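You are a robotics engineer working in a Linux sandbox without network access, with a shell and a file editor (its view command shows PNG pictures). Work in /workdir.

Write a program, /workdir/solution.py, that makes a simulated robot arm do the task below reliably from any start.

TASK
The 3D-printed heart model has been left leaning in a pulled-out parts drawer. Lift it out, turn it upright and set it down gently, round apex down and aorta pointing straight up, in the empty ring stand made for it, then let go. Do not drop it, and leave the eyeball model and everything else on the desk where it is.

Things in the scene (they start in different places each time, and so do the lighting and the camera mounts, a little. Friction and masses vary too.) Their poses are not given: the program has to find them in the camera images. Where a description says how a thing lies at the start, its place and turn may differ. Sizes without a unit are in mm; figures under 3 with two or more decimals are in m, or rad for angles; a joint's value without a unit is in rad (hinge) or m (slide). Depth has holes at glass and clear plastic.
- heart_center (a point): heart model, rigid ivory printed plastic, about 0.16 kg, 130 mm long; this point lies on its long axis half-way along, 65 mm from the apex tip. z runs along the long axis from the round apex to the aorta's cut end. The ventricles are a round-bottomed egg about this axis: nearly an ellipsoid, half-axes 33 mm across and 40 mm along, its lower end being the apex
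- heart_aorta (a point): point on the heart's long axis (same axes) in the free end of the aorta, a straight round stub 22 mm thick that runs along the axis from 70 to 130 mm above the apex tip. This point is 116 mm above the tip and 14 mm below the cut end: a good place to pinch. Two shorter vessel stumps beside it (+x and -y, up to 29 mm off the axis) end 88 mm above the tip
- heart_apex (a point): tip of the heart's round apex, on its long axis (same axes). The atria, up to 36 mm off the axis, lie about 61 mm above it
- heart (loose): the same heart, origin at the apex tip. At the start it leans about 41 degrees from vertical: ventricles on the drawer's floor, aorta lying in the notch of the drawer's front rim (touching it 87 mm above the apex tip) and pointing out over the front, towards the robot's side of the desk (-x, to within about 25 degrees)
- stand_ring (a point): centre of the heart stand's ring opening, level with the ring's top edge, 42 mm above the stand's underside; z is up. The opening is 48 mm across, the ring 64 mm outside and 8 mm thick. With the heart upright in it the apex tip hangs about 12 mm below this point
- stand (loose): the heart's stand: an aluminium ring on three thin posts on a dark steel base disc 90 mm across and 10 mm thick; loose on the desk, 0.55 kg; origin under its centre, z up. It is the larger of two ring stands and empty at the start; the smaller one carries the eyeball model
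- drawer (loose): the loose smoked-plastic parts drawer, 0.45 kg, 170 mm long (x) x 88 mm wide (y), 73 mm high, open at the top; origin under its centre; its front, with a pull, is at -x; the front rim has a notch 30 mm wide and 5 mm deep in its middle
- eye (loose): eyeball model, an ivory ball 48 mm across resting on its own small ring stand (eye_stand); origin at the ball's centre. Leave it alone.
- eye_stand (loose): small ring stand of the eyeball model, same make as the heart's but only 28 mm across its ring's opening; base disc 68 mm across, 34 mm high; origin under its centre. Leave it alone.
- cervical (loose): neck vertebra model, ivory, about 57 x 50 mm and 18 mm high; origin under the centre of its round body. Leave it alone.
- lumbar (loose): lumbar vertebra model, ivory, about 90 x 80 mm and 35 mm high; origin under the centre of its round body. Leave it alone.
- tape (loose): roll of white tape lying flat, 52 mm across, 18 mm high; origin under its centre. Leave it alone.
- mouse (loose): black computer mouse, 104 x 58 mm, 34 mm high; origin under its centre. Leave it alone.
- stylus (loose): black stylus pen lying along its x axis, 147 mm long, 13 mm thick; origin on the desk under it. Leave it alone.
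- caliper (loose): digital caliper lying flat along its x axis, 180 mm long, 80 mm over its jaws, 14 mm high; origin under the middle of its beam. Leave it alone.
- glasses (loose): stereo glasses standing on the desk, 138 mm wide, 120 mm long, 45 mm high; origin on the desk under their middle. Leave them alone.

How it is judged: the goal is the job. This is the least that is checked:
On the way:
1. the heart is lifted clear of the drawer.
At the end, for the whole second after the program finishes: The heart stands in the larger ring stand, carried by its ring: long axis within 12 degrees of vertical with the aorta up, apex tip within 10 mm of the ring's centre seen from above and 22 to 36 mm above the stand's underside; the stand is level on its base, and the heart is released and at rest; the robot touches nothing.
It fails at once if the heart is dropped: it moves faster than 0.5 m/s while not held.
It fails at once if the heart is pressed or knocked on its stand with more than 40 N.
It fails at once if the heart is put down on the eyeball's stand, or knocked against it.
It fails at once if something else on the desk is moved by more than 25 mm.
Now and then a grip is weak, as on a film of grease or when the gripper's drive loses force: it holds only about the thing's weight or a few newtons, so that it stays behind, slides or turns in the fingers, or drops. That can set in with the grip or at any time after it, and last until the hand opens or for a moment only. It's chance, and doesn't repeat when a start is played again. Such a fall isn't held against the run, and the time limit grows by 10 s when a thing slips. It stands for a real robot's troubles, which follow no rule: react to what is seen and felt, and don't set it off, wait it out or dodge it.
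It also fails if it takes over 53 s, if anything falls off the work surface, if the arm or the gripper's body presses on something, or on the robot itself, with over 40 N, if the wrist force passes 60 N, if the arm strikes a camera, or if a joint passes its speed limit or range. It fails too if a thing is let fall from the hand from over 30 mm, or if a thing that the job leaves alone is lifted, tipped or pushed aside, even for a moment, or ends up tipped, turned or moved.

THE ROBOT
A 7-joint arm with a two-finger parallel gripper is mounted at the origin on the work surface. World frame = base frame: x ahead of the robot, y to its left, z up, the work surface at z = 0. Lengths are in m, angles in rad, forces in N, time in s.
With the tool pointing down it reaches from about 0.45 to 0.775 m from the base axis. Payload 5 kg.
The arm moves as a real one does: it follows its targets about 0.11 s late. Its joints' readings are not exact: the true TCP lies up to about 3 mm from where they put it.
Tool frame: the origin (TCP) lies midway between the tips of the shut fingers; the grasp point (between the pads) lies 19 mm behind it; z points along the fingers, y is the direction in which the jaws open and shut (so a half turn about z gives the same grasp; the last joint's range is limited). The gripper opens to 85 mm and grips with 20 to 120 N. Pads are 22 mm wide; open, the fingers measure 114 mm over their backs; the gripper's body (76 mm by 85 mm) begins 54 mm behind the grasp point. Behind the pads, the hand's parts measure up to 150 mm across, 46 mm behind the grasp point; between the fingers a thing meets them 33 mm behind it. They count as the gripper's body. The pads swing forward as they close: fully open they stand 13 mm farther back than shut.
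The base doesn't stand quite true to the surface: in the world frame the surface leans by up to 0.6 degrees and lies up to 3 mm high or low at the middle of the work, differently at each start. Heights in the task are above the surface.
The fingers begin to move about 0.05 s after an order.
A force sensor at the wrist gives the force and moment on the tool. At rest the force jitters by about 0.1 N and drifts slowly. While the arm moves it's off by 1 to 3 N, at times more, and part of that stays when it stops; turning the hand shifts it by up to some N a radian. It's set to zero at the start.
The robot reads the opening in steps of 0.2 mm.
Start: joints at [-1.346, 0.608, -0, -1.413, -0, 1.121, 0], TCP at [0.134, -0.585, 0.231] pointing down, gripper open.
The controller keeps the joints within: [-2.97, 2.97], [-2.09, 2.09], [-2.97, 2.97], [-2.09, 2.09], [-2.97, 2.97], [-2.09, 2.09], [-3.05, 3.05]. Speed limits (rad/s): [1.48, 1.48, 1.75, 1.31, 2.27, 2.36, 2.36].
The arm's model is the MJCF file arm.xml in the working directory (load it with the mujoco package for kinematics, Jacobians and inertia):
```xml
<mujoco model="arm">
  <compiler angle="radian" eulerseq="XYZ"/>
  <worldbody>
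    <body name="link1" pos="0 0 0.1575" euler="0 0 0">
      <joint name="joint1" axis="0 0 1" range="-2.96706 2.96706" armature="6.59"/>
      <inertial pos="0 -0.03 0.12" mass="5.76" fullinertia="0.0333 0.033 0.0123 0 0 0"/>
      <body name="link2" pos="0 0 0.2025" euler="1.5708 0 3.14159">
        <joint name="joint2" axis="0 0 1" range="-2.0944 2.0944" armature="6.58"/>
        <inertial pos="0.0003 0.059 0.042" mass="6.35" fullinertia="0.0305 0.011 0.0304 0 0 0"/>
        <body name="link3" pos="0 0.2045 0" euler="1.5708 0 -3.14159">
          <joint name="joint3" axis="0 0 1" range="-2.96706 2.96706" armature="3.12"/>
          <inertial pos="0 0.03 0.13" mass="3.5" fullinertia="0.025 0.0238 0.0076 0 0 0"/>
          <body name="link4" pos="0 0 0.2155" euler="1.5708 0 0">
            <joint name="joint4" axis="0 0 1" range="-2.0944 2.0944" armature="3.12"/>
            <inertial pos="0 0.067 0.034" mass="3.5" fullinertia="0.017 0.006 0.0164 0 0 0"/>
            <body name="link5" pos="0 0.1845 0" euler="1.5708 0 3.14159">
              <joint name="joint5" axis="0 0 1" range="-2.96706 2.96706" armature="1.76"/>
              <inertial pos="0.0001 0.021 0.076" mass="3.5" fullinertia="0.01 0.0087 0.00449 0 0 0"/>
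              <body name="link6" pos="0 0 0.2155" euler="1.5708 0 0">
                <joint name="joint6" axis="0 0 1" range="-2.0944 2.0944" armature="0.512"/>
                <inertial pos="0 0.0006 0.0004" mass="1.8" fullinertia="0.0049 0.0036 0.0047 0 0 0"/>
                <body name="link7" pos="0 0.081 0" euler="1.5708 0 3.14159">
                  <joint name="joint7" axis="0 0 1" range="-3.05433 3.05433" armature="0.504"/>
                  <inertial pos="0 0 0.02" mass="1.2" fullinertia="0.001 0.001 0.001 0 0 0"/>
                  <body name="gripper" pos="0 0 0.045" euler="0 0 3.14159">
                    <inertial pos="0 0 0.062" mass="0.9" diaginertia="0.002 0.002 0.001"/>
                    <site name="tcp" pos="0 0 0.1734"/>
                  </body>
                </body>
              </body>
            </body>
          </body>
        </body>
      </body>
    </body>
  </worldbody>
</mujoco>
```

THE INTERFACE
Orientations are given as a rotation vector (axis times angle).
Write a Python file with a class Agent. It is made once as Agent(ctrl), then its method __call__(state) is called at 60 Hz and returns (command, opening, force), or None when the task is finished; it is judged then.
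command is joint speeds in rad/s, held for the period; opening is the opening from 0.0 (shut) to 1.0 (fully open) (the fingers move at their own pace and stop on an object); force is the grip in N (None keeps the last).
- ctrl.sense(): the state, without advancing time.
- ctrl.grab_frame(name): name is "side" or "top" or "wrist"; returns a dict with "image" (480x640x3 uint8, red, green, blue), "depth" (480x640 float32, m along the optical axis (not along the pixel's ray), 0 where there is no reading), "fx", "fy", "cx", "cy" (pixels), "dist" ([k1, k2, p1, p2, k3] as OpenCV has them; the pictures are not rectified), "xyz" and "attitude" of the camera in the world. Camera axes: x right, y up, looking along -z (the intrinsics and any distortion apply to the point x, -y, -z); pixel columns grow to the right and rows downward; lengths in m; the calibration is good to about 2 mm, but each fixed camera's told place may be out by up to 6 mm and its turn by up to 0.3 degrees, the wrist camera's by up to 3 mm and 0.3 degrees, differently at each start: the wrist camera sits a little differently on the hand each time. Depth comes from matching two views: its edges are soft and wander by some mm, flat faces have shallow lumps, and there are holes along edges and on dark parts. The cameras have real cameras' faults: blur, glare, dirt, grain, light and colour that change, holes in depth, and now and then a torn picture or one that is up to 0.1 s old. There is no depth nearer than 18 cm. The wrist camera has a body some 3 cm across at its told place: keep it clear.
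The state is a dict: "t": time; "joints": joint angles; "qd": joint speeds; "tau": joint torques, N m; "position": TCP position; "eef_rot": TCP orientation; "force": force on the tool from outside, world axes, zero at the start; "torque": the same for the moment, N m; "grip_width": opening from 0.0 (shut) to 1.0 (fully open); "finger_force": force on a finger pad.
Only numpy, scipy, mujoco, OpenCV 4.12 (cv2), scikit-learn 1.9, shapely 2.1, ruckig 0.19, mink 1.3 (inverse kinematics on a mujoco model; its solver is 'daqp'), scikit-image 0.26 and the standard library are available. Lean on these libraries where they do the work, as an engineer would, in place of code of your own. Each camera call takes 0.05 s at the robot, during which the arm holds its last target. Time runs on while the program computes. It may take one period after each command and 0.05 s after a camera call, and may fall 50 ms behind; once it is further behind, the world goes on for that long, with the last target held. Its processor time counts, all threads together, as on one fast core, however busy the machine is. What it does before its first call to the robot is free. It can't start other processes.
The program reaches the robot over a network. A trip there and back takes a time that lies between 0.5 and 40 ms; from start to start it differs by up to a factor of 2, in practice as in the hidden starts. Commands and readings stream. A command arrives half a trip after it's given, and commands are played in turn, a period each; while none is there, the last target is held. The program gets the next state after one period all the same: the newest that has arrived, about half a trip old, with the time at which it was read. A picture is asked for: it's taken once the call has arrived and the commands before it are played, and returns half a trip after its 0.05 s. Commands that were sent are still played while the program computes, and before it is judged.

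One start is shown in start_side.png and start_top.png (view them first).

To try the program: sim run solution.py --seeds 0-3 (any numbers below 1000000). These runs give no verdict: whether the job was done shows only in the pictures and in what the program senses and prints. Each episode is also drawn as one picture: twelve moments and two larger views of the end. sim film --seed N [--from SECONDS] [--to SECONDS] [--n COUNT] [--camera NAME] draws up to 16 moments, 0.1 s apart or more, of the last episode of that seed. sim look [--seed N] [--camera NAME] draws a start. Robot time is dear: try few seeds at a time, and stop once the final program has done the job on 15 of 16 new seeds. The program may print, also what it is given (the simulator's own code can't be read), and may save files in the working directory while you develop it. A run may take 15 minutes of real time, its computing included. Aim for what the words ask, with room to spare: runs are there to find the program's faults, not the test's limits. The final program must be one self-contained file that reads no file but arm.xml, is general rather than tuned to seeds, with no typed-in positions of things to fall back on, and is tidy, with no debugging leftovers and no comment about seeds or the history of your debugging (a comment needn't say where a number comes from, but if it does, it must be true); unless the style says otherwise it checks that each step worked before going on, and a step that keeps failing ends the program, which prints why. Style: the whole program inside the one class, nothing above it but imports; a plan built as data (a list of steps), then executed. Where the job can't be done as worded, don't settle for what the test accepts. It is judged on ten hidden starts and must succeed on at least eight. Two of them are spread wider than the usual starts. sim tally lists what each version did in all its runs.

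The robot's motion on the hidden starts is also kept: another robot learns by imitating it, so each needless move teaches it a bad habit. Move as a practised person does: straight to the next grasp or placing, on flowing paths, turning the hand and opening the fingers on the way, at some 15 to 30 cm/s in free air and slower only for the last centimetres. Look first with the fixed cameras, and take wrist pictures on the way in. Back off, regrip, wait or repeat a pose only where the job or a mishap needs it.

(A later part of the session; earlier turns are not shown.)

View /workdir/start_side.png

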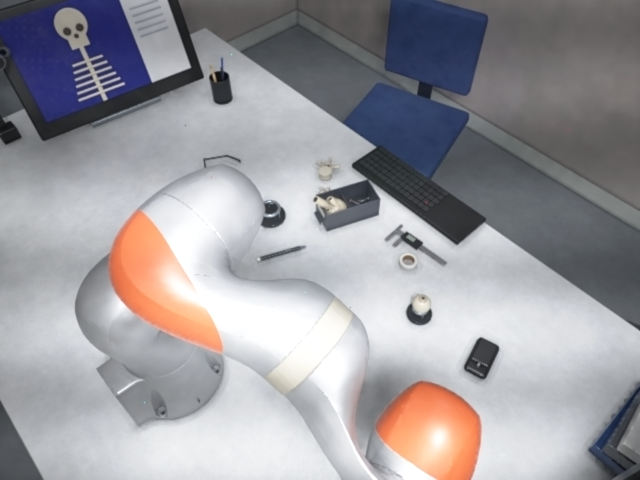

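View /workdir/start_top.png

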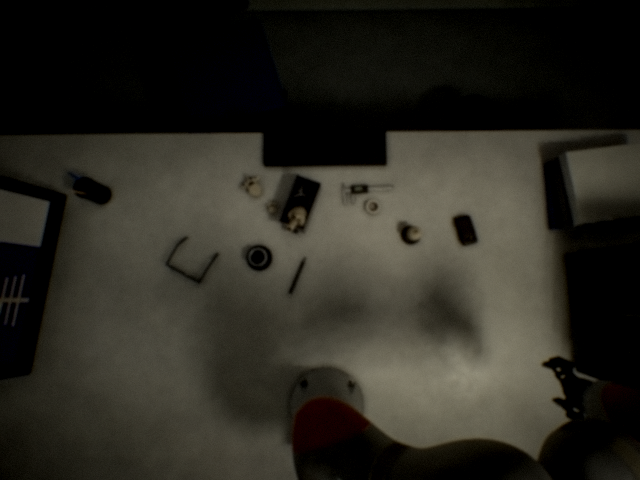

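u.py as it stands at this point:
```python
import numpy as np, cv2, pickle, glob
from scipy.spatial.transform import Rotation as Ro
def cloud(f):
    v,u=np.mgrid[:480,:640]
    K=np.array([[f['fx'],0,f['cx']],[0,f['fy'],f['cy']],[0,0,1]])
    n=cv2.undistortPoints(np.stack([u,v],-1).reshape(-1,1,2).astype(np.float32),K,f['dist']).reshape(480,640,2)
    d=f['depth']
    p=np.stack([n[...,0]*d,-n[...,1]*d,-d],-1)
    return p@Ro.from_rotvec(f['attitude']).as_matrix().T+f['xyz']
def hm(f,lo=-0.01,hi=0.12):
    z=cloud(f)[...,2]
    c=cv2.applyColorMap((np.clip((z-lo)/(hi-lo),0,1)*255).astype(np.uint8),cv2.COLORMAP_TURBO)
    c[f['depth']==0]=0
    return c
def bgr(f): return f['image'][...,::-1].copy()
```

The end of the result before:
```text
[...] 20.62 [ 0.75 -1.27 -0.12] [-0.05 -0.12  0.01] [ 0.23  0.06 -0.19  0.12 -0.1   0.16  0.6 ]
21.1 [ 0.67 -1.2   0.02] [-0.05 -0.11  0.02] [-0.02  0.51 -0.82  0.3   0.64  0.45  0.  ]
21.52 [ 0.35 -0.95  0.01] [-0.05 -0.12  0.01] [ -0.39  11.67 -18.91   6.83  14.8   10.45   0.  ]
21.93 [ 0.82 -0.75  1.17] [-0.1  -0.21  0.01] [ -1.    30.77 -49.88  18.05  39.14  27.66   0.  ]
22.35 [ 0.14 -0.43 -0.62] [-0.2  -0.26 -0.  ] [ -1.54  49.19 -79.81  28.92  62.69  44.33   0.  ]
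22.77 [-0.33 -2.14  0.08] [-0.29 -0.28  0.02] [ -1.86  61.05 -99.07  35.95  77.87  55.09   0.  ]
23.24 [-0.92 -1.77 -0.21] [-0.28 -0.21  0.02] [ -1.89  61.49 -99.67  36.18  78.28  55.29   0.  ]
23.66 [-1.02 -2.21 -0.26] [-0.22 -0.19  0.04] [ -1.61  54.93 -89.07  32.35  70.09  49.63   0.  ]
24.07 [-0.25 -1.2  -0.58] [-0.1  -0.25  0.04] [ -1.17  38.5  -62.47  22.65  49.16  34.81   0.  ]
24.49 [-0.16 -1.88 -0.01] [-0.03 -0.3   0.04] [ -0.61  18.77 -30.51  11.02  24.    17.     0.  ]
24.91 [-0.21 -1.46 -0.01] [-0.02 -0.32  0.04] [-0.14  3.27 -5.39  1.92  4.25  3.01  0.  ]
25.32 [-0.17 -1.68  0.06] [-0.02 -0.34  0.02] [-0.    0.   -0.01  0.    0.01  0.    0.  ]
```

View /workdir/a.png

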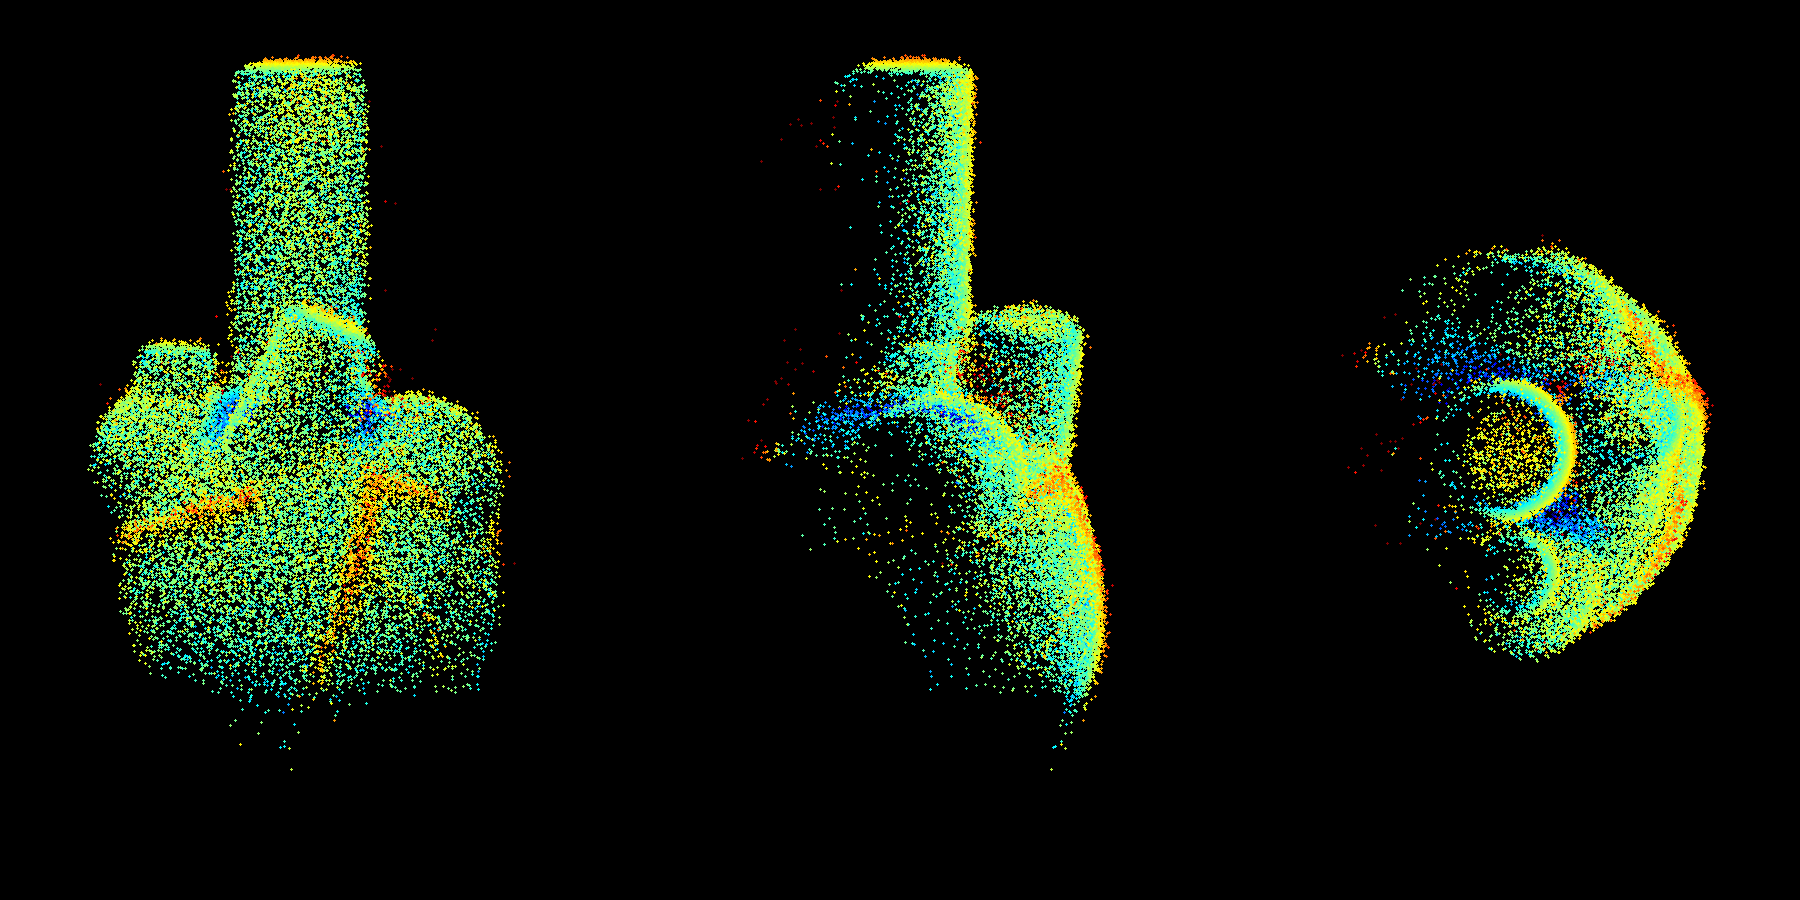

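```bash
cd /workdir; cat >> shape.py <<'E'
print('=====')
for grp in (M[:15],M[15:]):
    Aa=[];b=[]
    for f,Q,x in grp:
        x=least_squares(lambda x:sdf(Ro.from_rotvec(x[3:]).inv().apply(Q-x[:3]),s),x,loss='cauchy',f_scale=1.5,x_scale=[1,1,1,.02,.02,.02]).x
        R=Ro.from_rotvec(f['st']['eef_rot']).as_matrix()
        Aa.append(np.c_[np.eye(3),-R]);b.append(x[:3]+Ro.from_rotvec(x[3:]).apply([0,0,80]))
    z,res,*_=np.linalg.lstsq(np.vstack(Aa),np.hstack(b),rcond=None);print(z,np.sqrt(res/45))
    for f,Q,x in grp[:6:2]:
        g=cv2.GaussianBlur(f['image'].mean(2),(3,3),0);dark=g<.6*np.median(g[300:350,250:400])
        l=np.median(320-dark[310:345,320::-1].argmax(1));r=np.median(320+dark[310:345,320:].argmax(1))
        tl=np.median(280+dark[280:,int(l)-8:int(l)-2].argmax(0));tr=np.median(280+dark[280:,int(r)+3:int(r)+9].argmax(0))
        K=np.array([[f['fx'],0,f['cx']],[0,f['fy'],f['cy']],[0,0,1]])
        n=cv2.undistortPoints(A([[l+.5,tl-.5],[r-.5,tr-.5]]).reshape(-1,1,2),K,f['dist']).reshape(2,2)
        D=85/(n[1,0]-n[0,0]);pc=A([n[:,0].mean(),-n[:,1].mean(),-1])*D
        Rc=A([[0,.95523,.29585],[1,0,0],[0,.29585,-.95523]])
        print(l,r,tl,tr,D,A([75.35,-3.09,-142.7])+Rc@pc)
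E
python shape.py | sed -n '/=====/,$p'; python -c "
import mink,inspect;print(inspect.signature(mink.solve_ik),inspect.signature(mink.FrameTask),inspect.signature(mink.ConfigurationLimit),inspect.signature(mink.PostureTask))
from u import *
o=[pickle.load(open(p,'rb'))['wrist'] for p in sorted(glob.glob('data/p_*'))]
cv2.imwrite('a.png',cv2.resize(np.vstack([bgr(f)[280:380,120:550] for f in o]),None,fx=3,fy=3))"
```

View /workdir/a.png

```text
=====
[ 553.56 -267.78   66.89    2.95   -1.53   -0.24] [0.45]
249.0 479.0 306.5 298.0 185.58188290440566 [-15.52  13.61  23.43]
186.0 479.0 297.0 298.0 145.69444389962064 [  5.41   0.89 -11.84]
185.0 479.0 297.0 298.0 145.20389874664895 [  5.65   0.73 -12.28]
[457.8  -83.71  73.61   2.24  -1.48  -1.86] [0.55]
186.0 481.0 297.0 296.5 144.71540474121173 [  6.09   1.14 -12.65]
186.0 481.0 298.0 296.5 144.72087576826996 [  5.95   1.15 -12.69]
186.0 481.0 298.0 296.5 144.72087576826996 [  5.95   1.15 -12.69]
(configuration: mink.configuration.Configuration, tasks: Sequence[mink.tasks.task.BaseTask], dt: float, solver: str, damping: float = 1e-12, safety_break: bool = False, limits: Optional[Sequence[mink.limits.limit.Limit]] = None, constraints: Optional[Sequence[mink.tasks.task.Task]] = None, **kwargs) -> numpy.ndarray (frame_name: 'str | int', frame_type: 'str', position_cost: 'npt.ArrayLike', orientation_cost: 'npt.ArrayLike', gain: 'float' = 1.0, lm_damping: 'float' = 0.0) (model: mujoco._structs.MjModel, gain: float = 0.95, min_distance_from_limits: float = 0.0) (model: 'mujoco.MjModel', cost: 'npt.ArrayLike', gain: 'float' = 1.0, lm_damping: 'float' = 0.0)
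```

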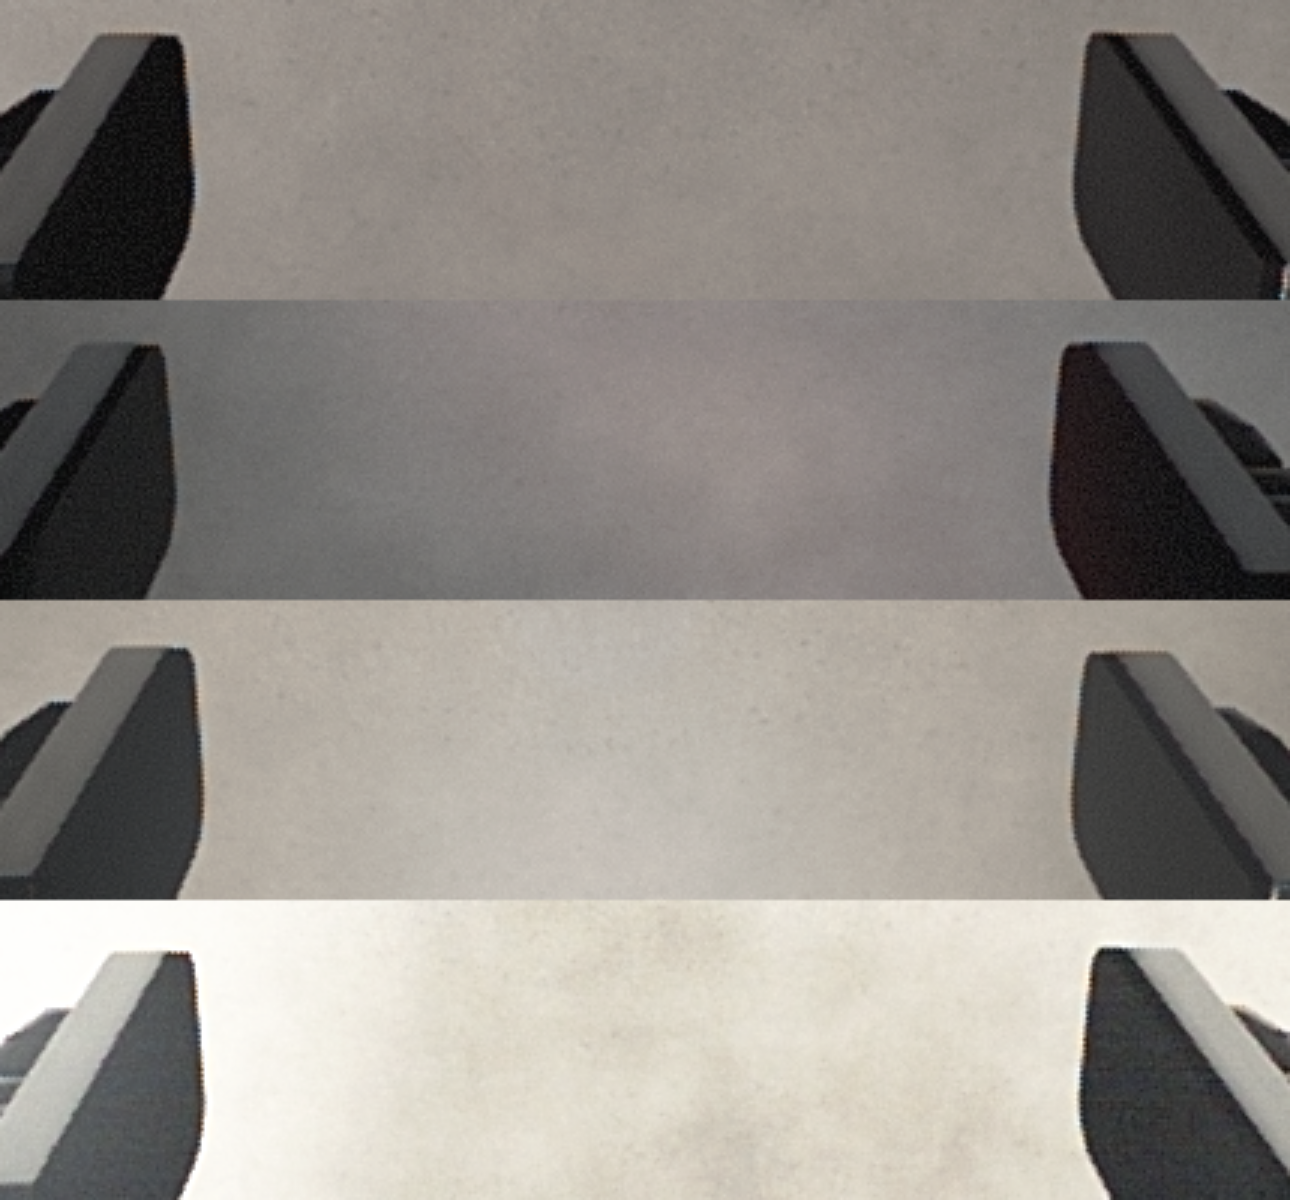

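```bash
cd /workdir; cat > solution.py <<'E'
import cv2
import mink
import mujoco
import numpy as np
import ruckig
from scipy import ndimage
from scipy.interpolate import CubicSpline
from scipy.spatial import cKDTree
from scipy.spatial.transform import Rotation, Slerp


class Agent:
    """Lifts the heart model out of its drawer and stands it upright in its ring stand.

    A pose is a pair (rotation matrix, position). The hand's pose is that of its grasp point, the
    heart's that of its ventricles' centre (the belly), the stand's that of its ring's centre.
    Steps are generators: they yield joint speeds, and return None or the reason they failed.
    """

    DT = 1 / 60
    UP = np.array([0.0, 0.0, 1.0])
    JOINT_SPEEDS = np.array([1.48, 1.48, 1.75, 1.31, 2.27, 2.36, 2.36])
    MAX_FAILURES = 4

    PAD_DEPTH = 0.019           # the grasp point lies this far behind the TCP
    STROKE = 0.085
    OPENING = 0.6
    GRIP_FORCE = 60.0
    FINGER_TIPS = np.array([0.008, 0.0, 0.006])     # between the open tips' edges on the camera's side
    HAND_BALLS = np.array([                         # x, y, z, radius: fingers, body, camera, wrist
        [0.005, 0.029, 0.010, 0.007], [-0.005, 0.029, 0.010, 0.007], [0, 0.033, -0.010, 0.012],
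        [0.005, -0.029, 0.010, 0.007], [-0.005, -0.029, 0.010, 0.007], [0, -0.033, -0.010, 0.012],
        [0, 0.050, -0.042, 0.022], [0, -0.050, -0.042, 0.022], [0, 0, -0.090, 0.048],
        [0.075, 0, -0.124, 0.028], [0, 0, -0.180, 0.058], [0, 0, -0.280, 0.090]])

    PINCH = 0.077               # from the belly up the axis to where the aorta is pinched
    RING_HEIGHT = 0.042
    SEAT = 0.028                # the seated belly above the ring's centre
    CARRY_HEIGHT = 0.145        # of the belly: the apex then clears the drawer and the eyeball
    STANDOFF = 0.13             # of the hand from the aorta, where it turns in to grasp
    HOVER = 0.007               # above the seat, where feeling for the ring begins

    def __init__(self, ctrl):
        self.model = mujoco.MjModel.from_xml_path("arm.xml")
        self.arm = mink.Configuration(self.model)
        self.tool_task = mink.FrameTask("tcp", "site", position_cost=1.0, orientation_cost=0.4, lm_damping=0.05)
        self.elbow_task = mink.PostureTask(self.model, cost=[0, 0, 0.004, 0, 0, 0, 0], gain=0.2)
        self.elbow_task.set_target(np.zeros(7))
        self.joint_limits = [mink.ConfigurationLimit(self.model, min_distance_from_limits=0.03)]
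        self.heart_shape = self.tabulate(self.heart_distance, [-0.06, -0.06, -0.06], [0.06, 0.06, 0.11])
        self.stand_shape = self.tabulate(self.stand_distance, [-0.06, -0.06, -0.05], [0.06, 0.06, 0.02])

        self.ctrl = ctrl
        self.state = self.target = None
        self.opening = 1.0
        self.rays = {}
        self.camera_shift = np.zeros(3)
        self.heart = self.stand = self.obstacles = None
        self.held = None            # the heart's pose in the hand
        self.grasp = None           # the hand's pose at the grasp
        self.place_turn = None      # the hand's rotation at the stand

        job = [("reach for the aorta", self.reach), ("pinch the aorta", self.pinch),
               ("carry the heart to its stand", self.carry), ("seat the heart", self.seat),
               ("let go", self.let_go)]
        self.plan = [("survey the desk", self.survey)] + job
        self.recovery = [("find the heart again", self.find_again)] + job
        self.running = self.execute()

    def __call__(self, state):
        self.state = state
        if self.target is None:
            self.target = np.array(state["joints"], float)
        speeds = next(self.running, None)
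        if speeds is None:
            return None
        speeds = speeds / max(1.0, np.max(np.abs(speeds) / (0.85 * self.JOINT_SPEEDS)))
        self.target = self.target + speeds * self.DT
        return speeds, self.opening, self.GRIP_FORCE

    def execute(self):
        """Run the plan; after a failed step go on with the recovery plan."""
        steps, failures = list(self.plan), {}
        while steps:
            name, step = steps.pop(0)
            trouble = yield from step()
            if trouble is None:
                continue
            failures[name] = failures.get(name, 0) + 1
            print(f"{self.state['t']:.1f} s: could not {name}: {trouble}")
            if failures[name] >= self.MAX_FAILURES:
                print(f"Giving up: could not {name} in {failures[name]} tries.")
                return
            steps = list(self.plan if self.stand is None else self.recovery)
        print(f"{self.state['t']:.1f} s: the heart stands in its ring.")

    # ------------------------------------------------------------------ steps

    def survey(self):
        """Find the heart, the stand and all else on the desk from above."""
        yield from self.wait(self.DT)
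        self.calibrate_wrist()
        view = self.look("top")
        heart, stand = self.search_heart(view, leans=[41]), self.search_stand(view)
        if heart is None:
            return "no heart in the top picture"
        if stand is None:
            return "no empty stand in the top picture"
        self.heart, self.stand = heart, stand
        self.obstacles = self.obstacle_points(view)

    def reach(self):
        """Bring the open fingers round the aorta, aiming with wrist pictures on the way in."""
        path = self.choose_grasp()
        if path is None:
            return "no grasp within reach"
        self.opening = self.OPENING
        planned_heart, planned_grasp, sightings = self.heart, self.grasp, []
        pictures, confirmed, rest_force = [0.19, 0.125, 0.10, 0.08], False, None
        for speeds in self.follow(path):
            yield speeds
            if not confirmed and pictures and path["to_go"] < pictures[0]:
                pictures.pop(0)
                heart = self.track_heart(self.look("wrist"), self.heart, wide=not sightings)
                if heart is not None:
                    confirmed = any(self.apart(heart, seen) < 0.003 for seen in sightings)
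                    sightings.append(heart)
                    self.heart, self.grasp = heart, self.shift_grasp(planned_grasp, planned_heart, heart)
                    if not self.bend(path, self.grasp):
                        path["stop"] = "the aorta is out of reach"
                if not confirmed and not pictures:
                    path["stop"] = "the wrist pictures do not agree on the heart"
            if path["to_go"] < 0.06:
                rest_force = self.state["force"] if rest_force is None else rest_force
                if np.linalg.norm(self.state["force"] - rest_force) > 10:
                    path["stop"] = "the hand touched something"
        return path["stop"]

    def pinch(self):
        yield from self.wait(0.05)
        self.opening = 0.0
        widths = []
        while len(widths) < 90 and (len(widths) < 15 or np.ptp(widths[-5:]) > 0.0003):
            widths.append(self.width())
            yield np.zeros(7)
        if not 0.017 < self.width() < 0.027:
            return f"the fingers stopped {self.width() * 1000:.0f} mm apart"
        self.held = self.between(self.hand(), self.heart)
        self.held[1][1] = 0.0

    def carry(self):
        """Lift the heart straight out, turn it upright on the way and lower it over the ring."""
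        path = self.carry_path(self.target, self.held, self.place_turn)
        if path is None:
            return "no path to the stand"
        pictures = [0.16, 0.10, 0.05]
        for speeds in self.follow(path):
            yield speeds
            if self.width() < 0.012:
                path["stop"] = "the heart slipped out of the fingers"
            elif pictures and path["to_go"] < pictures[0]:
                pictures.pop(0)
                view = self.look("wrist")
                self.track_stand(view)
                self.bend(path, self.place_pose(self.held, self.place_turn, self.HOVER))
        return path["stop"]

    def seat(self):
        """Lower the heart until the ring bears it, giving way sideways to centre it."""
        yield from self.wait(0.3)
        self.look("wrist")
        rest = self.state["force"]
        turn, point = self.hand(self.target)
        for _ in range(200):
            force = self.state["force"] - rest
            velocity = np.r_[0.001 * force[:2] * (force[2] > 1), -0.002 * (4 - force[2])]
            point = point + np.clip(velocity, -0.01, 0.01) * self.DT
            yield (self.solve(self.target, (turn, point)) - self.target) / self.DT
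        self.look("wrist")

    def let_go(self):
        """Open, draw back and see that the heart stands as it should."""
        turn, point = self.hand()
        self.heart = self.compose((turn, point), self.held)
        self.opening = self.OPENING
        yield from self.wait(0.25)
        away = self.unit(self.UP - turn[:, 2])
        path = self.route(self.target, [point + 0.10 * away], turn, first_speed=0.08, last_speed=0.2)
        if path is None:
            return "no way back from the stand"
        yield from self.follow(path)
        yield from self.wait(0.15)
        for _ in range(3):
            heart = self.track_heart(self.look("wrist"), self.heart, wide=False)
            if heart is not None and self.stands(heart):
                return None
        return "the heart is not upright in the ring"

    def find_again(self):
        yield from self.wait(0.1)
        return "todo"

    def stands(self, heart):
        turn, belly = heart
        off = belly - self.stand - self.SEAT * self.UP
        return turn[2, 2] > np.cos(np.radians(8)) and np.linalg.norm(off) < 0.008

    # ------------------------------------------------------------------ planning

    def choose_grasp(self):
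        """Pick the grasp and the hand's turn at the stand that need the least turning, keep clear of
        things and can be reached; return the path to that grasp."""
        axis, here = self.heart[0][:, 2], self.hand(self.target)
        point = self.heart[1] + self.PINCH * axis
        frame = Rotation.from_euler("ZY", [np.arctan2(-axis[1], -axis[0]), -np.arccos(axis[2])])
        spin, pitch = (g.ravel() for g in np.meshgrid(np.arange(0, 360, 15), np.arange(-90, 91, 10)))
        in_heart = Rotation.from_euler("ZYX", np.c_[spin, pitch, np.full(len(spin), 180)], degrees=True)
        grasps = frame * in_heart
        tree = cKDTree(self.obstacles)
        cost = self.pose_cost(grasps, point[None], tree) + self.swing(Rotation.from_matrix(here[0]), here[1], grasps, point)
        cost += 0.6 * np.radians(np.abs(pitch - 20)) + 2.0 * np.abs(grasps.as_matrix()[:, 2, 1])
        cost += 3.0 * np.maximum(0, grasps.as_matrix()[:, 2, 2] + 0.6)
        cost += self.reach_cost(grasps, point - self.STANDOFF * grasps.as_matrix()[:, :, 2])

        above = self.stand + (self.SEAT + self.PINCH) * self.UP
        yaws = Rotation.from_euler("z", np.arange(0, 360, 15)[:, None], degrees=True)
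        options = []
        for i in np.argsort(cost)[:16]:
            places = yaws * in_heart[i]
            total = cost[i] + self.pose_cost(places, above[None], tree) + self.swing(grasps[i], point, places, above)
            total += self.reach_cost(places, above + 0.07 * self.UP)
            options += [(total[j], i, places[j].as_matrix()) for j in np.argsort(total)[:3]]

        paths = {}
        for _, i, place_turn in sorted(options, key=lambda option: option[0]):
            grasp = (grasps[i].as_matrix(), point)
            if i not in paths:
                corner = point - self.STANDOFF * self.unit(grasp[0][:, 2] - 0.3 * self.UP)
                paths[i] = self.route(self.target, [corner, point], grasp[0], rounding=[(0.15, 0.09)],
                                      turning=(0, 0.14), first_speed=0.3, last_speed=0.04)
            held = self.between(grasp, self.heart)
            if paths[i] is not None and self.carry_path(paths[i]["end"], held, place_turn) is not None:
                self.grasp, self.place_turn = grasp, place_turn
                return paths[i]
        return None

    def pose_cost(self, turns, points, tree):
        """Penalty for hand poses that come near things, the desk or the ends of the arm's reach."""
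        centres = np.einsum("kij,bj->kbi", turns.as_matrix(), self.HAND_BALLS[:, :3]) + points[:, None]
        room = np.minimum(tree.query(centres, distance_upper_bound=0.1)[0], centres[..., 2]) - self.HAND_BALLS[:, 3]
        return 150 * np.maximum(0, 0.004 - room).max(1) + self.reach_cost(turns, points)

    def reach_cost(self, turns, points):
        """Penalty for a wrist so near the shoulder, or so far from it, that the elbow runs out of range."""
        span = np.linalg.norm(points - 0.28 * turns.as_matrix()[:, :, 2] - 0.36 * self.UP, axis=1)
        return 60 * (np.maximum(0, 0.44 - span) + np.maximum(0, span - 0.77))

    @staticmethod
    def swing(turn_a, point_a, turn_b, point_b):
        """How far the wrist must turn between two hand poses, the base's share apart."""
        base = np.arctan2(point_b[1], point_b[0]) - np.arctan2(point_a[1], point_a[0])
        return (turn_b * (Rotation.from_euler("z", base) * turn_a).inv()).magnitude()

    def shift_grasp(self, grasp, old, new):
        """The same grasp on a heart that lies a little otherwise than was thought."""
        a, b = old[0][:, 2], new[0][:, 2]
        yaw = np.arctan2(np.cross(a, b)[2], a[:2] @ b[:2]) * (max(a[2], b[2]) < 0.93)
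        about_z = Rotation.from_euler("z", yaw).as_matrix()
        return self.align(about_z @ a, b) @ about_z @ grasp[0], new[1] + self.PINCH * b

    def place_pose(self, held, turn, height):
        """The hand's pose, turned much as given, that holds the heart upright at a height above its seat."""
        turn = self.align(turn @ held[0][:, 2], self.UP) @ turn
        return turn, self.stand + (self.SEAT + height) * self.UP - turn @ held[1]

    def carry_path(self, joints, held, place_turn):
        belly = self.compose(self.hand(joints), held)[1]
        turn = self.place_pose(held, place_turn, 0)[0]
        corners = [np.r_[belly[:2], max(self.CARRY_HEIGHT, belly[2] + 0.05)], np.r_[self.stand[:2], self.CARRY_HEIGHT],
                   self.stand + (self.SEAT + self.HOVER) * self.UP]
        return self.route(joints, corners, turn, rounding=[(0.035, 0.07), (0.07, 0.04)], pivot=held[1],
                          turning=(corners[0][2] - belly[2] - 0.035, 0.04), first_speed=0.06, last_speed=0.04)

    def route(self, joints, corners, turn, rounding=(), pivot=(0, 0, 0), turning=(0, 0), first_speed=0.1, last_speed=0.1):
        """A timed joint path, or None if out of reach, that takes a point of the hand (pivot) past
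        rounded corners. The hand turns except on the first and last stretches given in turning."""
        start_turn, start = self.hand(joints)
        corners = np.array([start + start_turn @ pivot] + list(corners))
        radius = np.hypot(corners[:, 0], corners[:, 1])
        polar = np.c_[radius, np.arctan2(corners[:, 1], corners[:, 0]) * radius.mean(), corners[:, 2]]
        curve, u = [polar[:1]], np.linspace(0, 1, 12)[:, None]
        for k, cuts in enumerate(rounding, 1):
            legs = polar[k - 1] - polar[k], polar[k + 1] - polar[k]
            shares = 0.9 if k == 1 else 0.5, 0.9 if k == len(rounding) else 0.5
            a, b = (leg * min(share, cut / (np.linalg.norm(leg) + 1e-9)) for leg, cut, share in zip(legs, cuts, shares))
            curve.append(polar[k] + a * (1 - u) ** 2 + b * u ** 2)
        curve = np.vstack(curve + [polar[-1:]])
        along = np.r_[0, np.cumsum(np.linalg.norm(np.diff(curve, axis=0), axis=1) + 1e-6)]
        ends = Rotation.from_matrix([start_turn, turn])
        length, angle = along[-1], (ends[1] * ends[0].inv()).magnitude()
        s = np.linspace(0, length, int(max(6, length / 0.015, angle / 0.08)))
        r, arc, z = (np.interp(s, along, column) for column in curve.T)
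        azimuth = arc / radius.mean()
        points = np.c_[r * np.cos(azimuth), r * np.sin(azimuth), z]

        begin, finish = min(turning[0], 0.5 * length), length - min(turning[1], 0.4 * length)
        base = Rotation.from_euler("z", azimuth[:, None])
        wrist = Slerp([0, 1], base[[0, -1]].inv() * ends)(self.ease((s - begin) / (finish - begin)))
        turns = base * wrist
        knots = [joints]
        for matrix, point in zip(turns.as_matrix()[1:], points[1:]):
            knots.append(self.solve(knots[-1], (matrix, point - matrix @ pivot)))
            if knots[-1] is None:
                return None
        knots = np.array(knots)

        step, middle = s[1], (s[1:] + s[:-1]) / 2
        bends = np.r_[0, np.linalg.norm(np.diff(points, 2, axis=0), axis=1) / step ** 2, 0]
        speed = np.minimum.reduce([np.full(len(middle), 0.28), first_speed + 2.5 * middle, last_speed + 1.6 * (length - middle),
                                   np.sqrt(0.9 / (np.maximum(bends[1:], bends[:-1]) + 1e-6))])
        times = np.maximum.reduce([np.linalg.norm(np.diff(points, axis=0), axis=1) / speed + 1e-3,
                                   (turns[1:] * turns[:-1].inv()).magnitude() / 1.2,
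                                   np.max(np.abs(np.diff(knots, axis=0)) / (0.65 * self.JOINT_SPEEDS), axis=1)])
        times = np.r_[0, np.cumsum(np.maximum(times, ndimage.gaussian_filter1d(times, 1.5, mode="nearest")))]
        return dict(curve=CubicSpline(times, knots), times=times, left=length - s, end=knots[-1], bends=[],
                    now=0.0, to_go=length, stop=None)

    def bend(self, path, pose):
        """Steer the rest of a path being followed to a new end; False if that is out of reach."""
        end = self.solve(path["end"], pose)
        if end is None:
            return False
        change = end - path["end"]
        span = max(0.7 * (path["times"][-1] - path["now"]), 0.2, 3 * np.max(np.abs(change) / self.JOINT_SPEEDS))
        path["bends"].append((path["now"], span, change))
        path["end"] = end
        return True

    def solve(self, joints, pose):
        """Joint angles near the given ones that put the hand at a pose, or None."""
        turn, point = pose
        goal = mink.SE3.from_rotation_and_translation(mink.SO3.from_matrix(turn), point + self.PAD_DEPTH * turn[:, 2])
        self.tool_task.set_target(goal)
        self.arm.update(joints)
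        for attempt in range(12):
            tasks = [self.tool_task, self.elbow_task] if attempt == 0 else [self.tool_task]
            self.arm.integrate_inplace(mink.solve_ik(self.arm, tasks, 1.0, "daqp", 1e-4, limits=self.joint_limits), 1.0)
            if np.linalg.norm(self.tool_task.compute_error(self.arm)) < 1e-4:
                return self.arm.q
        return None

    # ------------------------------------------------------------------ motion

    def follow(self, path):
        """Yield the joint speeds along a path, starting and stopping smoothly; brake if it is told to stop."""
        clock, wanted, next_tick = ruckig.Ruckig(1, self.DT), ruckig.InputParameter(1), ruckig.OutputParameter(1)
        wanted.max_velocity, wanted.max_acceleration, wanted.max_jerk = [1.0], [4.0], [30.0]
        wanted.target_position = [path["times"][-1]]
        result = ruckig.Result.Working
        while result == ruckig.Result.Working:
            if path["stop"]:
                wanted.control_interface = ruckig.ControlInterface.Velocity
                wanted.max_acceleration, wanted.max_jerk = [8.0], [120.0]
            wanted.target_position = [max([path["times"][-1]] + [at + span for at, span, _ in path["bends"]])]
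            result = clock.update(wanted, next_tick)
            next_tick.pass_to_input(wanted)
            now = path["now"] = next_tick.new_position[0]
            path["to_go"] = np.interp(now, path["times"], path["left"])
            joints = path["curve"](min(now, path["times"][-1]))
            joints = joints + sum(change * self.ease((now - at) / span) for at, span, change in path["bends"])
            yield (joints - self.target) / self.DT

    def wait(self, seconds):
        for _ in range(round(seconds / self.DT)):
            yield np.zeros(7)

    def hand(self, joints=None):
        """The hand's pose at the given joint angles, or as last read."""
        self.arm.update(self.state["joints"] if joints is None else joints)
        turn = self.arm.data.site("tcp").xmat.reshape(3, 3).copy()
        return turn, self.arm.data.site("tcp").xpos - self.PAD_DEPTH * turn[:, 2]

    def width(self):
        return self.state["grip_width"] * self.STROKE

    # ------------------------------------------------------------------ seeing

    def look(self, name):
        """A picture with a world point for each pixel; the wrist camera's is halved in size."""
        view = dict(self.ctrl.grab_frame(name))
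        view["matrix"] = np.array([[view["fx"], 0, view["cx"]], [0, view["fy"], view["cy"]], [0, 0, 1]])
        stride = view["stride"] = 2 if name == "wrist" else 1
        if name not in self.rays:
            rows, columns = np.mgrid[0:480:stride, 0:640:stride]
            self.rays[name] = self.pixel_rays(view, np.c_[columns.ravel(), rows.ravel()]).reshape(*rows.shape, 3)
        view["turn"] = Rotation.from_rotvec(view["attitude"]).as_matrix()
        view["place"] = view["xyz"] + (view["turn"] @ self.camera_shift if name == "wrist" else 0)
        view["rays"] = self.rays[name]
        view["range"] = view["depth"][::stride, ::stride]
        view["colour"] = cv2.blur(view["image"], (stride + 1,) * 2 if stride > 1 else (1, 1))[::stride, ::stride].astype(np.float32)
        points = (view["rays"] * view["range"][..., None]) @ view["turn"].T + view["place"]
        radius = np.hypot(points[..., 0], points[..., 1])
        view["valid"] = (view["range"] > 0) & (points[..., 0] > 0.15) & (radius > 0.28) & (radius < 0.9)
        desk = view["valid"] & (np.abs(points[..., 2]) < 0.02)
        view["white"] = np.median(view["colour"][desk][::7], axis=0) + 1 if desk.sum() > 50 else np.full(3, 200.0)
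        if name != "wrist" and desk.sum() > 50:
            sample = points[desk][::11]
            design, keep = np.c_[sample[:, :2], np.ones(len(sample))], np.ones(len(sample), bool)
            for _ in range(3):
                plane = np.linalg.lstsq(design[keep], sample[keep, 2], rcond=None)[0]
                keep = np.abs(sample[:, 2] - design @ plane) < 0.007
            height = points[..., 2] - points[..., :2] @ plane[:2] - plane[2]
            scale = (view["place"][2] - height) / np.maximum(view["place"][2] - points[..., 2], 1e-3)
            points = view["place"] + (points - view["place"]) * scale[..., None]
            view["range"] = view["range"] * scale
        view["points"] = points
        return view

    @staticmethod
    def pixel_rays(view, pixels):
        """Camera-frame rays of unit depth through the given pixels."""
        flat = cv2.undistortPoints(np.float32(pixels).reshape(-1, 1, 2), view["matrix"], view["dist"]).reshape(-1, 2)
        return np.c_[flat[:, 0], -flat[:, 1], -np.ones(len(flat))]

    @staticmethod
    def project(view, points):
        """Row and column in a view's arrays, and depth, of world points."""
        local = (points - view["place"]) @ view["turn"]
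        depth = np.maximum(-local[..., 2], 1e-3)
        x, y = local[..., 0] / depth, -local[..., 1] / depth
        square = np.minimum(x * x + y * y, 0.8)
        gain = 1 + view["dist"][0] * square + view["dist"][1] * square ** 2
        return (view["fy"] * y * gain + view["cy"]) / view["stride"], (view["fx"] * x * gain + view["cx"]) / view["stride"], depth

    def calibrate_wrist(self):
        """Correct the wrist camera's told place by where the open fingers' tips show in its picture."""
        self.camera_shift = np.zeros(3)
        view = self.look("wrist")
        grey = np.log(cv2.GaussianBlur(view["image"].mean(2), (0, 0), 1.0) + 20)
        down, across = np.gradient(grey)
        turn, point = self.hand()
        middle = point + turn @ self.FINGER_TIPS
        tips = []
        for side in (-1, 1):
            row, column, depth = self.project(view, middle + side * self.STROKE / 2 * turn[:, 1])
            row, column = int(2 * row), int(2 * column)
            column += np.argmax(-side * across[row + 18:row + 38, column - 20:column + 20].mean(0)) - 20
            row += np.argmax(-down[row - 18:row + 18, column + 8 * side - 3:column + 8 * side + 4].mean(1)) - 18
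            tips.append((column, row))
        tips = self.pixel_rays(view, tips) * depth
        shift = (middle - view["place"]) @ view["turn"] - tips.mean(0)
        if abs(tips[1, 0] - tips[0, 0] - self.STROKE) < 0.004 and np.linalg.norm(shift) < 0.006:
            self.camera_shift = shift

    def ivory(self, view):
        """Pixels that stand above the desk and are light and warm in colour."""
        shade = view["colour"] / view["white"]
        return view["valid"] & (view["points"][..., 2] > 0.015) & (view["points"][..., 2] < 0.19) & \
            (shade[..., 0] > 0.25) & (shade[..., 0] > 0.98 * shade[..., 2])

    def obstacle_points(self, view):
        points = view["points"][view["valid"]]
        points = points[(points[:, 2] > 0.014) & (points[:, 2] < 0.19)]
        points = points[np.unique(np.round(points / 0.005) @ [1e6, 1e3, 1], return_index=True)[1]]
        return points[self.lookup(self.heart_shape, (points - self.heart[1]) @ self.heart[0])[0] > 0.014]

    def search_heart(self, view, leans):
        """Try the heart's shape, leaning every way, on each tall ivory thing; the best pose or None."""
        ivory = self.ivory(view)
        labels, count = ndimage.label(ivory & (view["points"][..., 2] > 0.045), np.ones((3, 3)))
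        sizes = np.bincount(labels.ravel(), minlength=count + 1)[1:]
        angles = [(yaw, lean, roll) for lean in leans for yaw in range(0, 360, 30) for roll in (0, 90, 180, 270)]
        starts = Rotation.from_euler("ZYZ", angles, degrees=True).as_matrix()
        cloud, found = view["points"][ivory], []
        for label in np.argsort(-sizes)[:3]:
            if sizes[label] < max(30, 0.25 * sizes.max()):
                break
            top = np.median(view["points"][labels == label + 1], axis=0)
            near = cloud[np.linalg.norm(cloud - top, axis=1) < 0.10]
            bellies = top - 0.022 * self.UP - 0.012 * starts[:, :, 2]
            turns, bellies = self.fit(self.heart_shape, self.thin(near, 130), starts, bellies, [0.02, 0.012, 0.008, 0.006, 0.005, 0.005, 0.004])
            best = np.argsort(-self.heart_score(view, near, turns, bellies))[:6]
            turns, bellies = self.fit(self.heart_shape, self.thin(near, 500), turns[best], bellies[best], [0.004] * 6)
            found += zip(self.heart_score(view, near, turns, bellies), turns, bellies)
        score, turn, belly = max(found, key=lambda entry: entry[0], default=(0, None, None))
        self.note = score
        return (turn, belly) if score > 0.35 else None

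    def track_heart(self, view, guess, wide):
        """The heart's pose near a guess, or None; wide if the guess is rough."""
        near = view["points"][self.ivory(view)]
        near = near[np.linalg.norm(near - guess[1] - 0.025 * guess[0][:, 2], axis=1) < 0.09]
        if len(near) < 200:
            return None
        turns, bellies = guess[0][None], guess[1][None]
        if wide:
            turns = guess[0] @ Rotation.from_euler("z", np.arange(0, 360, 30)[:, None], degrees=True).as_matrix()
            bellies = np.repeat(bellies, len(turns), axis=0)
        turns, bellies = self.fit(self.heart_shape, self.thin(near, 250), turns, bellies, [0.012, 0.008, 0.006, 0.004, 0.003, 0.003, 0.002])
        best = [np.argmax(self.heart_score(view, near, turns, bellies))]
        turns, bellies = self.fit(self.heart_shape, self.thin(near, 1500), turns[best], bellies[best], [0.002] * 5)
        self.note = self.heart_score(view, near, turns, bellies)[0]
        return (turns[0], bellies[0]) if self.note > 0.45 else None

    def heart_score(self, view, points, turns, bellies):
        """For each pose, the share of a heart's outline (0.0045 m2) that the points on its surface
        fill, less a penalty for the parts of its axis that the camera sees through."""
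        sample = self.thin(points, 200)
        depth = np.median(self.project(view, sample)[2])
        area = len(points) * (depth * view["stride"] / view["fx"]) ** 2
        distance = self.lookup(self.heart_shape, (sample - bellies[:, None]) @ turns)[0]
        filled = np.exp(-(distance / (0.0015 + 0.004 * depth)) ** 2).mean(1) * area / 0.0045
        axis = bellies[:, None] + turns[:, None, :, 2] * np.linspace(-0.03, 0.085, 12)[:, None]
        row, column, depth = self.project(view, axis)
        seen = ndimage.map_coordinates(view["range"], [row, column], order=0)
        return filled - 2.0 * (seen > depth + 0.012).mean(1)

    def search_stand(self, view):
        """The ring's centre: a raised, empty ring over a dark disc of the right size; or None."""
        cell = 0.003
        x, y = np.mgrid[0.25:0.88:cell, -0.6:0.6:cell]
        row, column, _ = self.project(view, np.stack([x, y, np.full_like(x, 0.01)], -1))
        grey = view["colour"].mean(2).astype(np.float32)
        light = cv2.remap(grey, np.float32(column), np.float32(row), cv2.INTER_LINEAR)
        light = np.minimum(light / (cv2.blur(ndimage.maximum_filter(cv2.blur(light, (5, 5)), 41), (21, 21)) + 1), 0.7) / 0.7
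        points = view["points"][view["valid"]]
        bins = [np.append(x[:, 0], x[-1, 0] + cell) - cell / 2, np.append(y[0], y[0, -1] + cell) - cell / 2]
        total, count = (ndimage.gaussian_filter(np.histogram2d(*points[:, :2].T, bins, weights=w)[0], 0.8)
                        for w in (np.clip(points[:, 2], -0.01, 0.1), None))
        radius = np.hypot(*np.mgrid[-20:21, -20:21]) * cell

        def band(image, inner, outer):
            mask = np.float32((radius >= inner) & (radius < outer))
            return cv2.filter2D(np.float32(image), -1, mask / mask.sum())

        def height(inner, outer, usual):
            return (band(total, inner, outer) + 0.05 * usual) / (band(count, inner, outer) + 0.05)

        score = band(light, 0.048, 0.057) - band(light, 0.036, 0.043) - band(light, 0, 0.014)
        ring = height(0.024, 0.032, 0.02)
        score += 25 * (np.minimum(ring, 0.035) - np.maximum(height(0, 0.014, 0.012), height(0.046, 0.057, 0.0)))
        best = np.unravel_index(np.argmax(score), score.shape)
        self.note = score
        if score[best] < 0.4:
            return None
        return np.array([x[best], y[best], self.RING_HEIGHT])

    def track_stand(self, view):
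        """Refine the stand's place from a wrist picture, if enough of its ring shows."""
        points = view["points"][view["valid"]]
        points = points[(np.linalg.norm(points[:, :2] - self.stand[:2], axis=1) < 0.055) & (points[:, 2] > 0.006) & (points[:, 2] < 0.055)]
        ring = points[points[:, 2] > 0.028]
        if len(ring) < 100:
            return False
        points = np.vstack([self.thin(ring, 700), self.thin(points, 300)])
        centre = self.fit(self.stand_shape, points, np.eye(3)[None], self.stand[None],
                          [0.01, 0.006, 0.004, 0.003, 0.002, 0.002, 0.002, 0.002], stiffness=[1e-3] * 3 + [1e6] * 3)[1][0]
        on_ring = ring[self.lookup(self.stand_shape, ring - centre)[0] < 0.002] - centre
        sectors = np.histogram(np.arctan2(on_ring[:, 1], on_ring[:, 0]), 12, (-np.pi, np.pi))[0]
        self.note = (centre, (sectors > 15).sum(), len(on_ring) / len(ring))
        if (sectors > 15).sum() < 6 or len(on_ring) < 0.6 * len(ring):
            return False
        self.stand = centre
        return True

    # ------------------------------------------------------------------ shapes

    @staticmethod
    def heart_distance(points):
        """Signed distance to the heart: ventricles, atria, aorta and vessel stumps (mm, from the apex)."""
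        p = points * 1000 + [0, 0, 40]

        def egg(centre, half_axes):
            q = (p - centre) / half_axes
            size = np.linalg.norm(q, axis=-1)
            return size * (size - 1) / (np.linalg.norm(q / half_axes, axis=-1) + 1e-9)

        def tube(a, b, radius):
            length = np.linalg.norm(np.subtract(b, a))
            axis = np.subtract(b, a) / length
            along = (p - a) @ axis
            out = np.linalg.norm(p - a - along[..., None] * axis, axis=-1) - radius
            past = np.abs(along - length / 2) - length / 2
            return np.minimum(np.maximum(out, past), 0) + np.hypot(np.maximum(out, 0), np.maximum(past, 0))

        return np.minimum.reduce([
            egg([0, 0, 40], np.array([33, 33, 40])), egg([6, 19, 61], 14.3), egg([0.5, -20.5, 62], 15.4),
            tube([0, 0, 60], [0, 0, 130], 11), tube([17.5, -8, 56], [21, 6, 87.5], 9), tube([2.5, -21.5, 60], [2, -20.5, 83.5], 6.7)]) / 1000

    @staticmethod
    def stand_distance(points):
        """Signed distance to the stand's ring and base disc."""
        radius, z = np.hypot(points[..., 0], points[..., 1]), points[..., 2]

        def section(out, past):
            return np.minimum(np.maximum(out, past), 0) + np.hypot(np.maximum(out, 0), np.maximum(past, 0))

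        return np.minimum(section(np.abs(radius - 0.028) - 0.004, np.abs(z + 0.004) - 0.004), section(radius - 0.045, z + 0.032))

    @staticmethod
    def tabulate(distance, low, high, cell=0.001):
        """A signed distance and its gradient on a grid."""
        axes = [np.arange(a, b, cell) for a, b in zip(low, high)]
        values = distance(np.stack(np.meshgrid(*axes, indexing="ij"), -1))
        return np.stack([values, *np.gradient(values, cell)], -1).astype(np.float32), np.array(low), cell

    @staticmethod
    def lookup(shape, points):
        table, low, cell = shape
        index = np.clip(np.rint((points - low) / cell).astype(int), 0, np.array(table.shape[:3]) - 1)
        entry = table[index[..., 0], index[..., 1], index[..., 2]]
        return entry[..., 0] + np.einsum("...i,...i", entry[..., 1:], points - low - index * cell), entry[..., 1:]

    def fit(self, shape, points, turns, places, scales, stiffness=(2e-3,) * 3 + (1e-6,) * 3):
        """Robust Gauss-Newton fit of a shape to points, from many starting poses at once."""
        for scale in scales:
            local = (points - places[:, None]) @ turns
            distance, normal = self.lookup(shape, local)
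            weight = 1 / (1 + (distance / scale) ** 2) ** 2 / len(points)
            jacobian = np.concatenate([normal, np.cross(local, normal)], -1)
            weighted = (jacobian * weight[..., None]).transpose(0, 2, 1)
            step = np.linalg.solve(weighted @ jacobian + np.diag(stiffness), weighted @ distance[..., None])
            places = places + (turns @ step[:, :3])[..., 0]
            turns = turns @ Rotation.from_rotvec(step[:, 3:, 0]).as_matrix()
        return turns, places

    # ------------------------------------------------------------------ geometry

    @staticmethod
    def thin(points, count):
        return points[np.linspace(0, len(points) - 1, min(count, len(points))).astype(int)]

    @staticmethod
    def unit(vector):
        return vector / np.linalg.norm(vector)

    @staticmethod
    def ease(share):
        share = np.clip(share, 0, 1)
        return share * share * (3 - 2 * share)

    @staticmethod
    def align(a, b):
        """The least rotation that turns direction a into b."""
        return Rotation.align_vectors([b], [a])[0].as_matrix()

    @staticmethod
    def compose(outer, inner):
        return outer[0] @ inner[0], outer[1] + outer[0] @ inner[1]

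    @staticmethod
    def between(outer, pose):
        """A pose as seen from another."""
        return outer[0].T @ pose[0], outer[0].T @ (pose[1] - outer[1])

    def apart(self, a, b):
        """How far two poses of the heart differ at its belly or its aorta."""
        return max(np.linalg.norm(a[1] - b[1] + along * (a[0][:, 2] - b[0][:, 2])) for along in (0, self.PINCH))
E
cat > off.py <<'E'
from u import *
import time, importlib, solution
np.set_printoptions(precision=4,suppress=True,linewidth=160)
class C:
    def grab_frame(s,n): return s.f[n]
def mk():
    c=C();return c,solution.Agent(c)
def ang(h): return Ro.from_matrix(h[0]).as_euler('ZYZ',degrees=True).round(1)
if __name__=='__main__':
  c,a=mk()
  for p in sorted(glob.glob('data/p_*')):
    o=pickle.load(open(p,'rb'));c.f=o;a.state=o['st'];a.target=o['st']['joints']
    t=time.process_time();a.calibrate_wrist();print('shift',a.camera_shift,time.process_time()-t)
    for k in('top','top2'):
        c.f={'top':o[k]}
        t=time.process_time();v=a.look('top');t1=time.process_time();h=a.search_heart(v,[41]);t2=time.process_time();print(ang(h),h[1],a.note)
        s=a.search_stand(v);t3=time.process_time();sc=a.note.copy();i=np.unravel_index(sc.argmax(),sc.shape);m=sc.max();sc[max(0,i[0]-12):i[0]+12,i[1]-12:i[1]+12]=-9;print(s,m,sc.max())
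    a.heart,a.stand=h,s;a.obstacles=a.obstacle_points(v);t4=time.process_time();P=a.choose_grasp();t5=time.process_time()
    print('times',np.diff([t,t1,t2,t3,t4,t5]))
    held=a.between(a.grasp,h);P2=a.carry_path(P['end'],held,a.place_turn)
    print(P['end'],P['times'][-1],held[0][:,2],'\n',P2['end'],P2['times'][-1])
E
export OMP_NUM_THREADS=1 OPENBLAS_NUM_THREADS=1; python off.py
```

```text
shift [-0.0004  0.0002  0.    ] 0.01600004300000002
[-160.9   46.1  -95.2] [ 0.5585 -0.0237  0.0392] 0.8296108646621637
[ 0.661 -0.003  0.042] 0.4888637 0.3121347
[-155.    44.6  168.4] [ 0.5604 -0.0228  0.0366] 0.7642788497149448
[ 0.661 -0.003  0.042] 0.586687 0.40703094
times [0.0161 0.0267 0.0389 0.0025 0.0238]
[-0.4461  0.6455  0.3462 -1.9693 -0.1701  0.3516 -0.4697] 3.5531397533195586 [-0.5    0.    -0.866] 
 [ 0.0597  1.1025  0.244  -0.8823 -0.5964  1.5672 -0.7113] 2.7045661296555785
shift [0.0016 0.0011 0.    ] 0.01051979599999986
[175.2  38.4 167.9] [0.6109 0.1185 0.0366] 0.6836355715161521
[0.607 0.375 0.042] 0.8192587 0.5567666
[175.5  39.8 167.6] [0.6101 0.1156 0.037 ] 0.7131977262489355
[0.604 0.375 0.042] 0.8003394 0.5414356
times [0.0148 0.0269 0.0383 0.0024 0.0291]
[ 0.2044  0.6648  0.078  -1.882  -0.5491  0.3107  0.8376] 4.3181509356875445 [-0.342   0.     -0.9397] 
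 [ 0.3437  1.1432  0.284  -0.7497  0.0367  1.4539  1.0048] 2.9896925824941802
shift [-0.0007  0.0016  0.    ] 0.00953598599999994
[152.3  43.4 -72.6] [ 0.5822 -0.2788  0.0394] 0.6148387816834854
[ 0.478 -0.09   0.042] 1.155842 0.70048857
[151.2  43.  -73.4] [ 0.5809 -0.2795  0.0424] 0.7112883675307482
[ 0.478 -0.09   0.042] 1.1783953 0.6286188
times [0.015  0.0289 0.0405 0.0025 0.0187]
[-0.5585  0.7804  0.1683 -1.5789 -0.1797  0.7442  0.1905] 3.0095041430841487 [-0.6428  0.     -0.766 ] 
 [-0.3264  0.9631  0.2117 -1.2449 -0.0962  1.6445  0.1485] 2.4943720637730897
shift [-0.0011  0.0016  0.    ] 0.008871545999999952
[135.1  40.5 -92.2] [ 0.4823 -0.1007  0.039 ] 0.8214728084319752
[ 0.508 -0.36   0.042] 0.5672891 0.2720458
[131.5  43.9 165.1] [ 0.4847 -0.1017  0.0365] 0.8392220909455139
[ 0.508 -0.363  0.042] 0.51786596 0.26676667
times [0.0156 0.0244 0.0382 0.0023 0.0248]
[-0.2243  0.5813  0.1407 -2.011  -0.2498  0.5171  0.953 ] 3.445424717679263 [-0.6428  0.     -0.766 ] 
 [-0.8665  1.1382  0.116  -0.8693  0.3661  1.6565  0.7144] 2.9482738942072615
```

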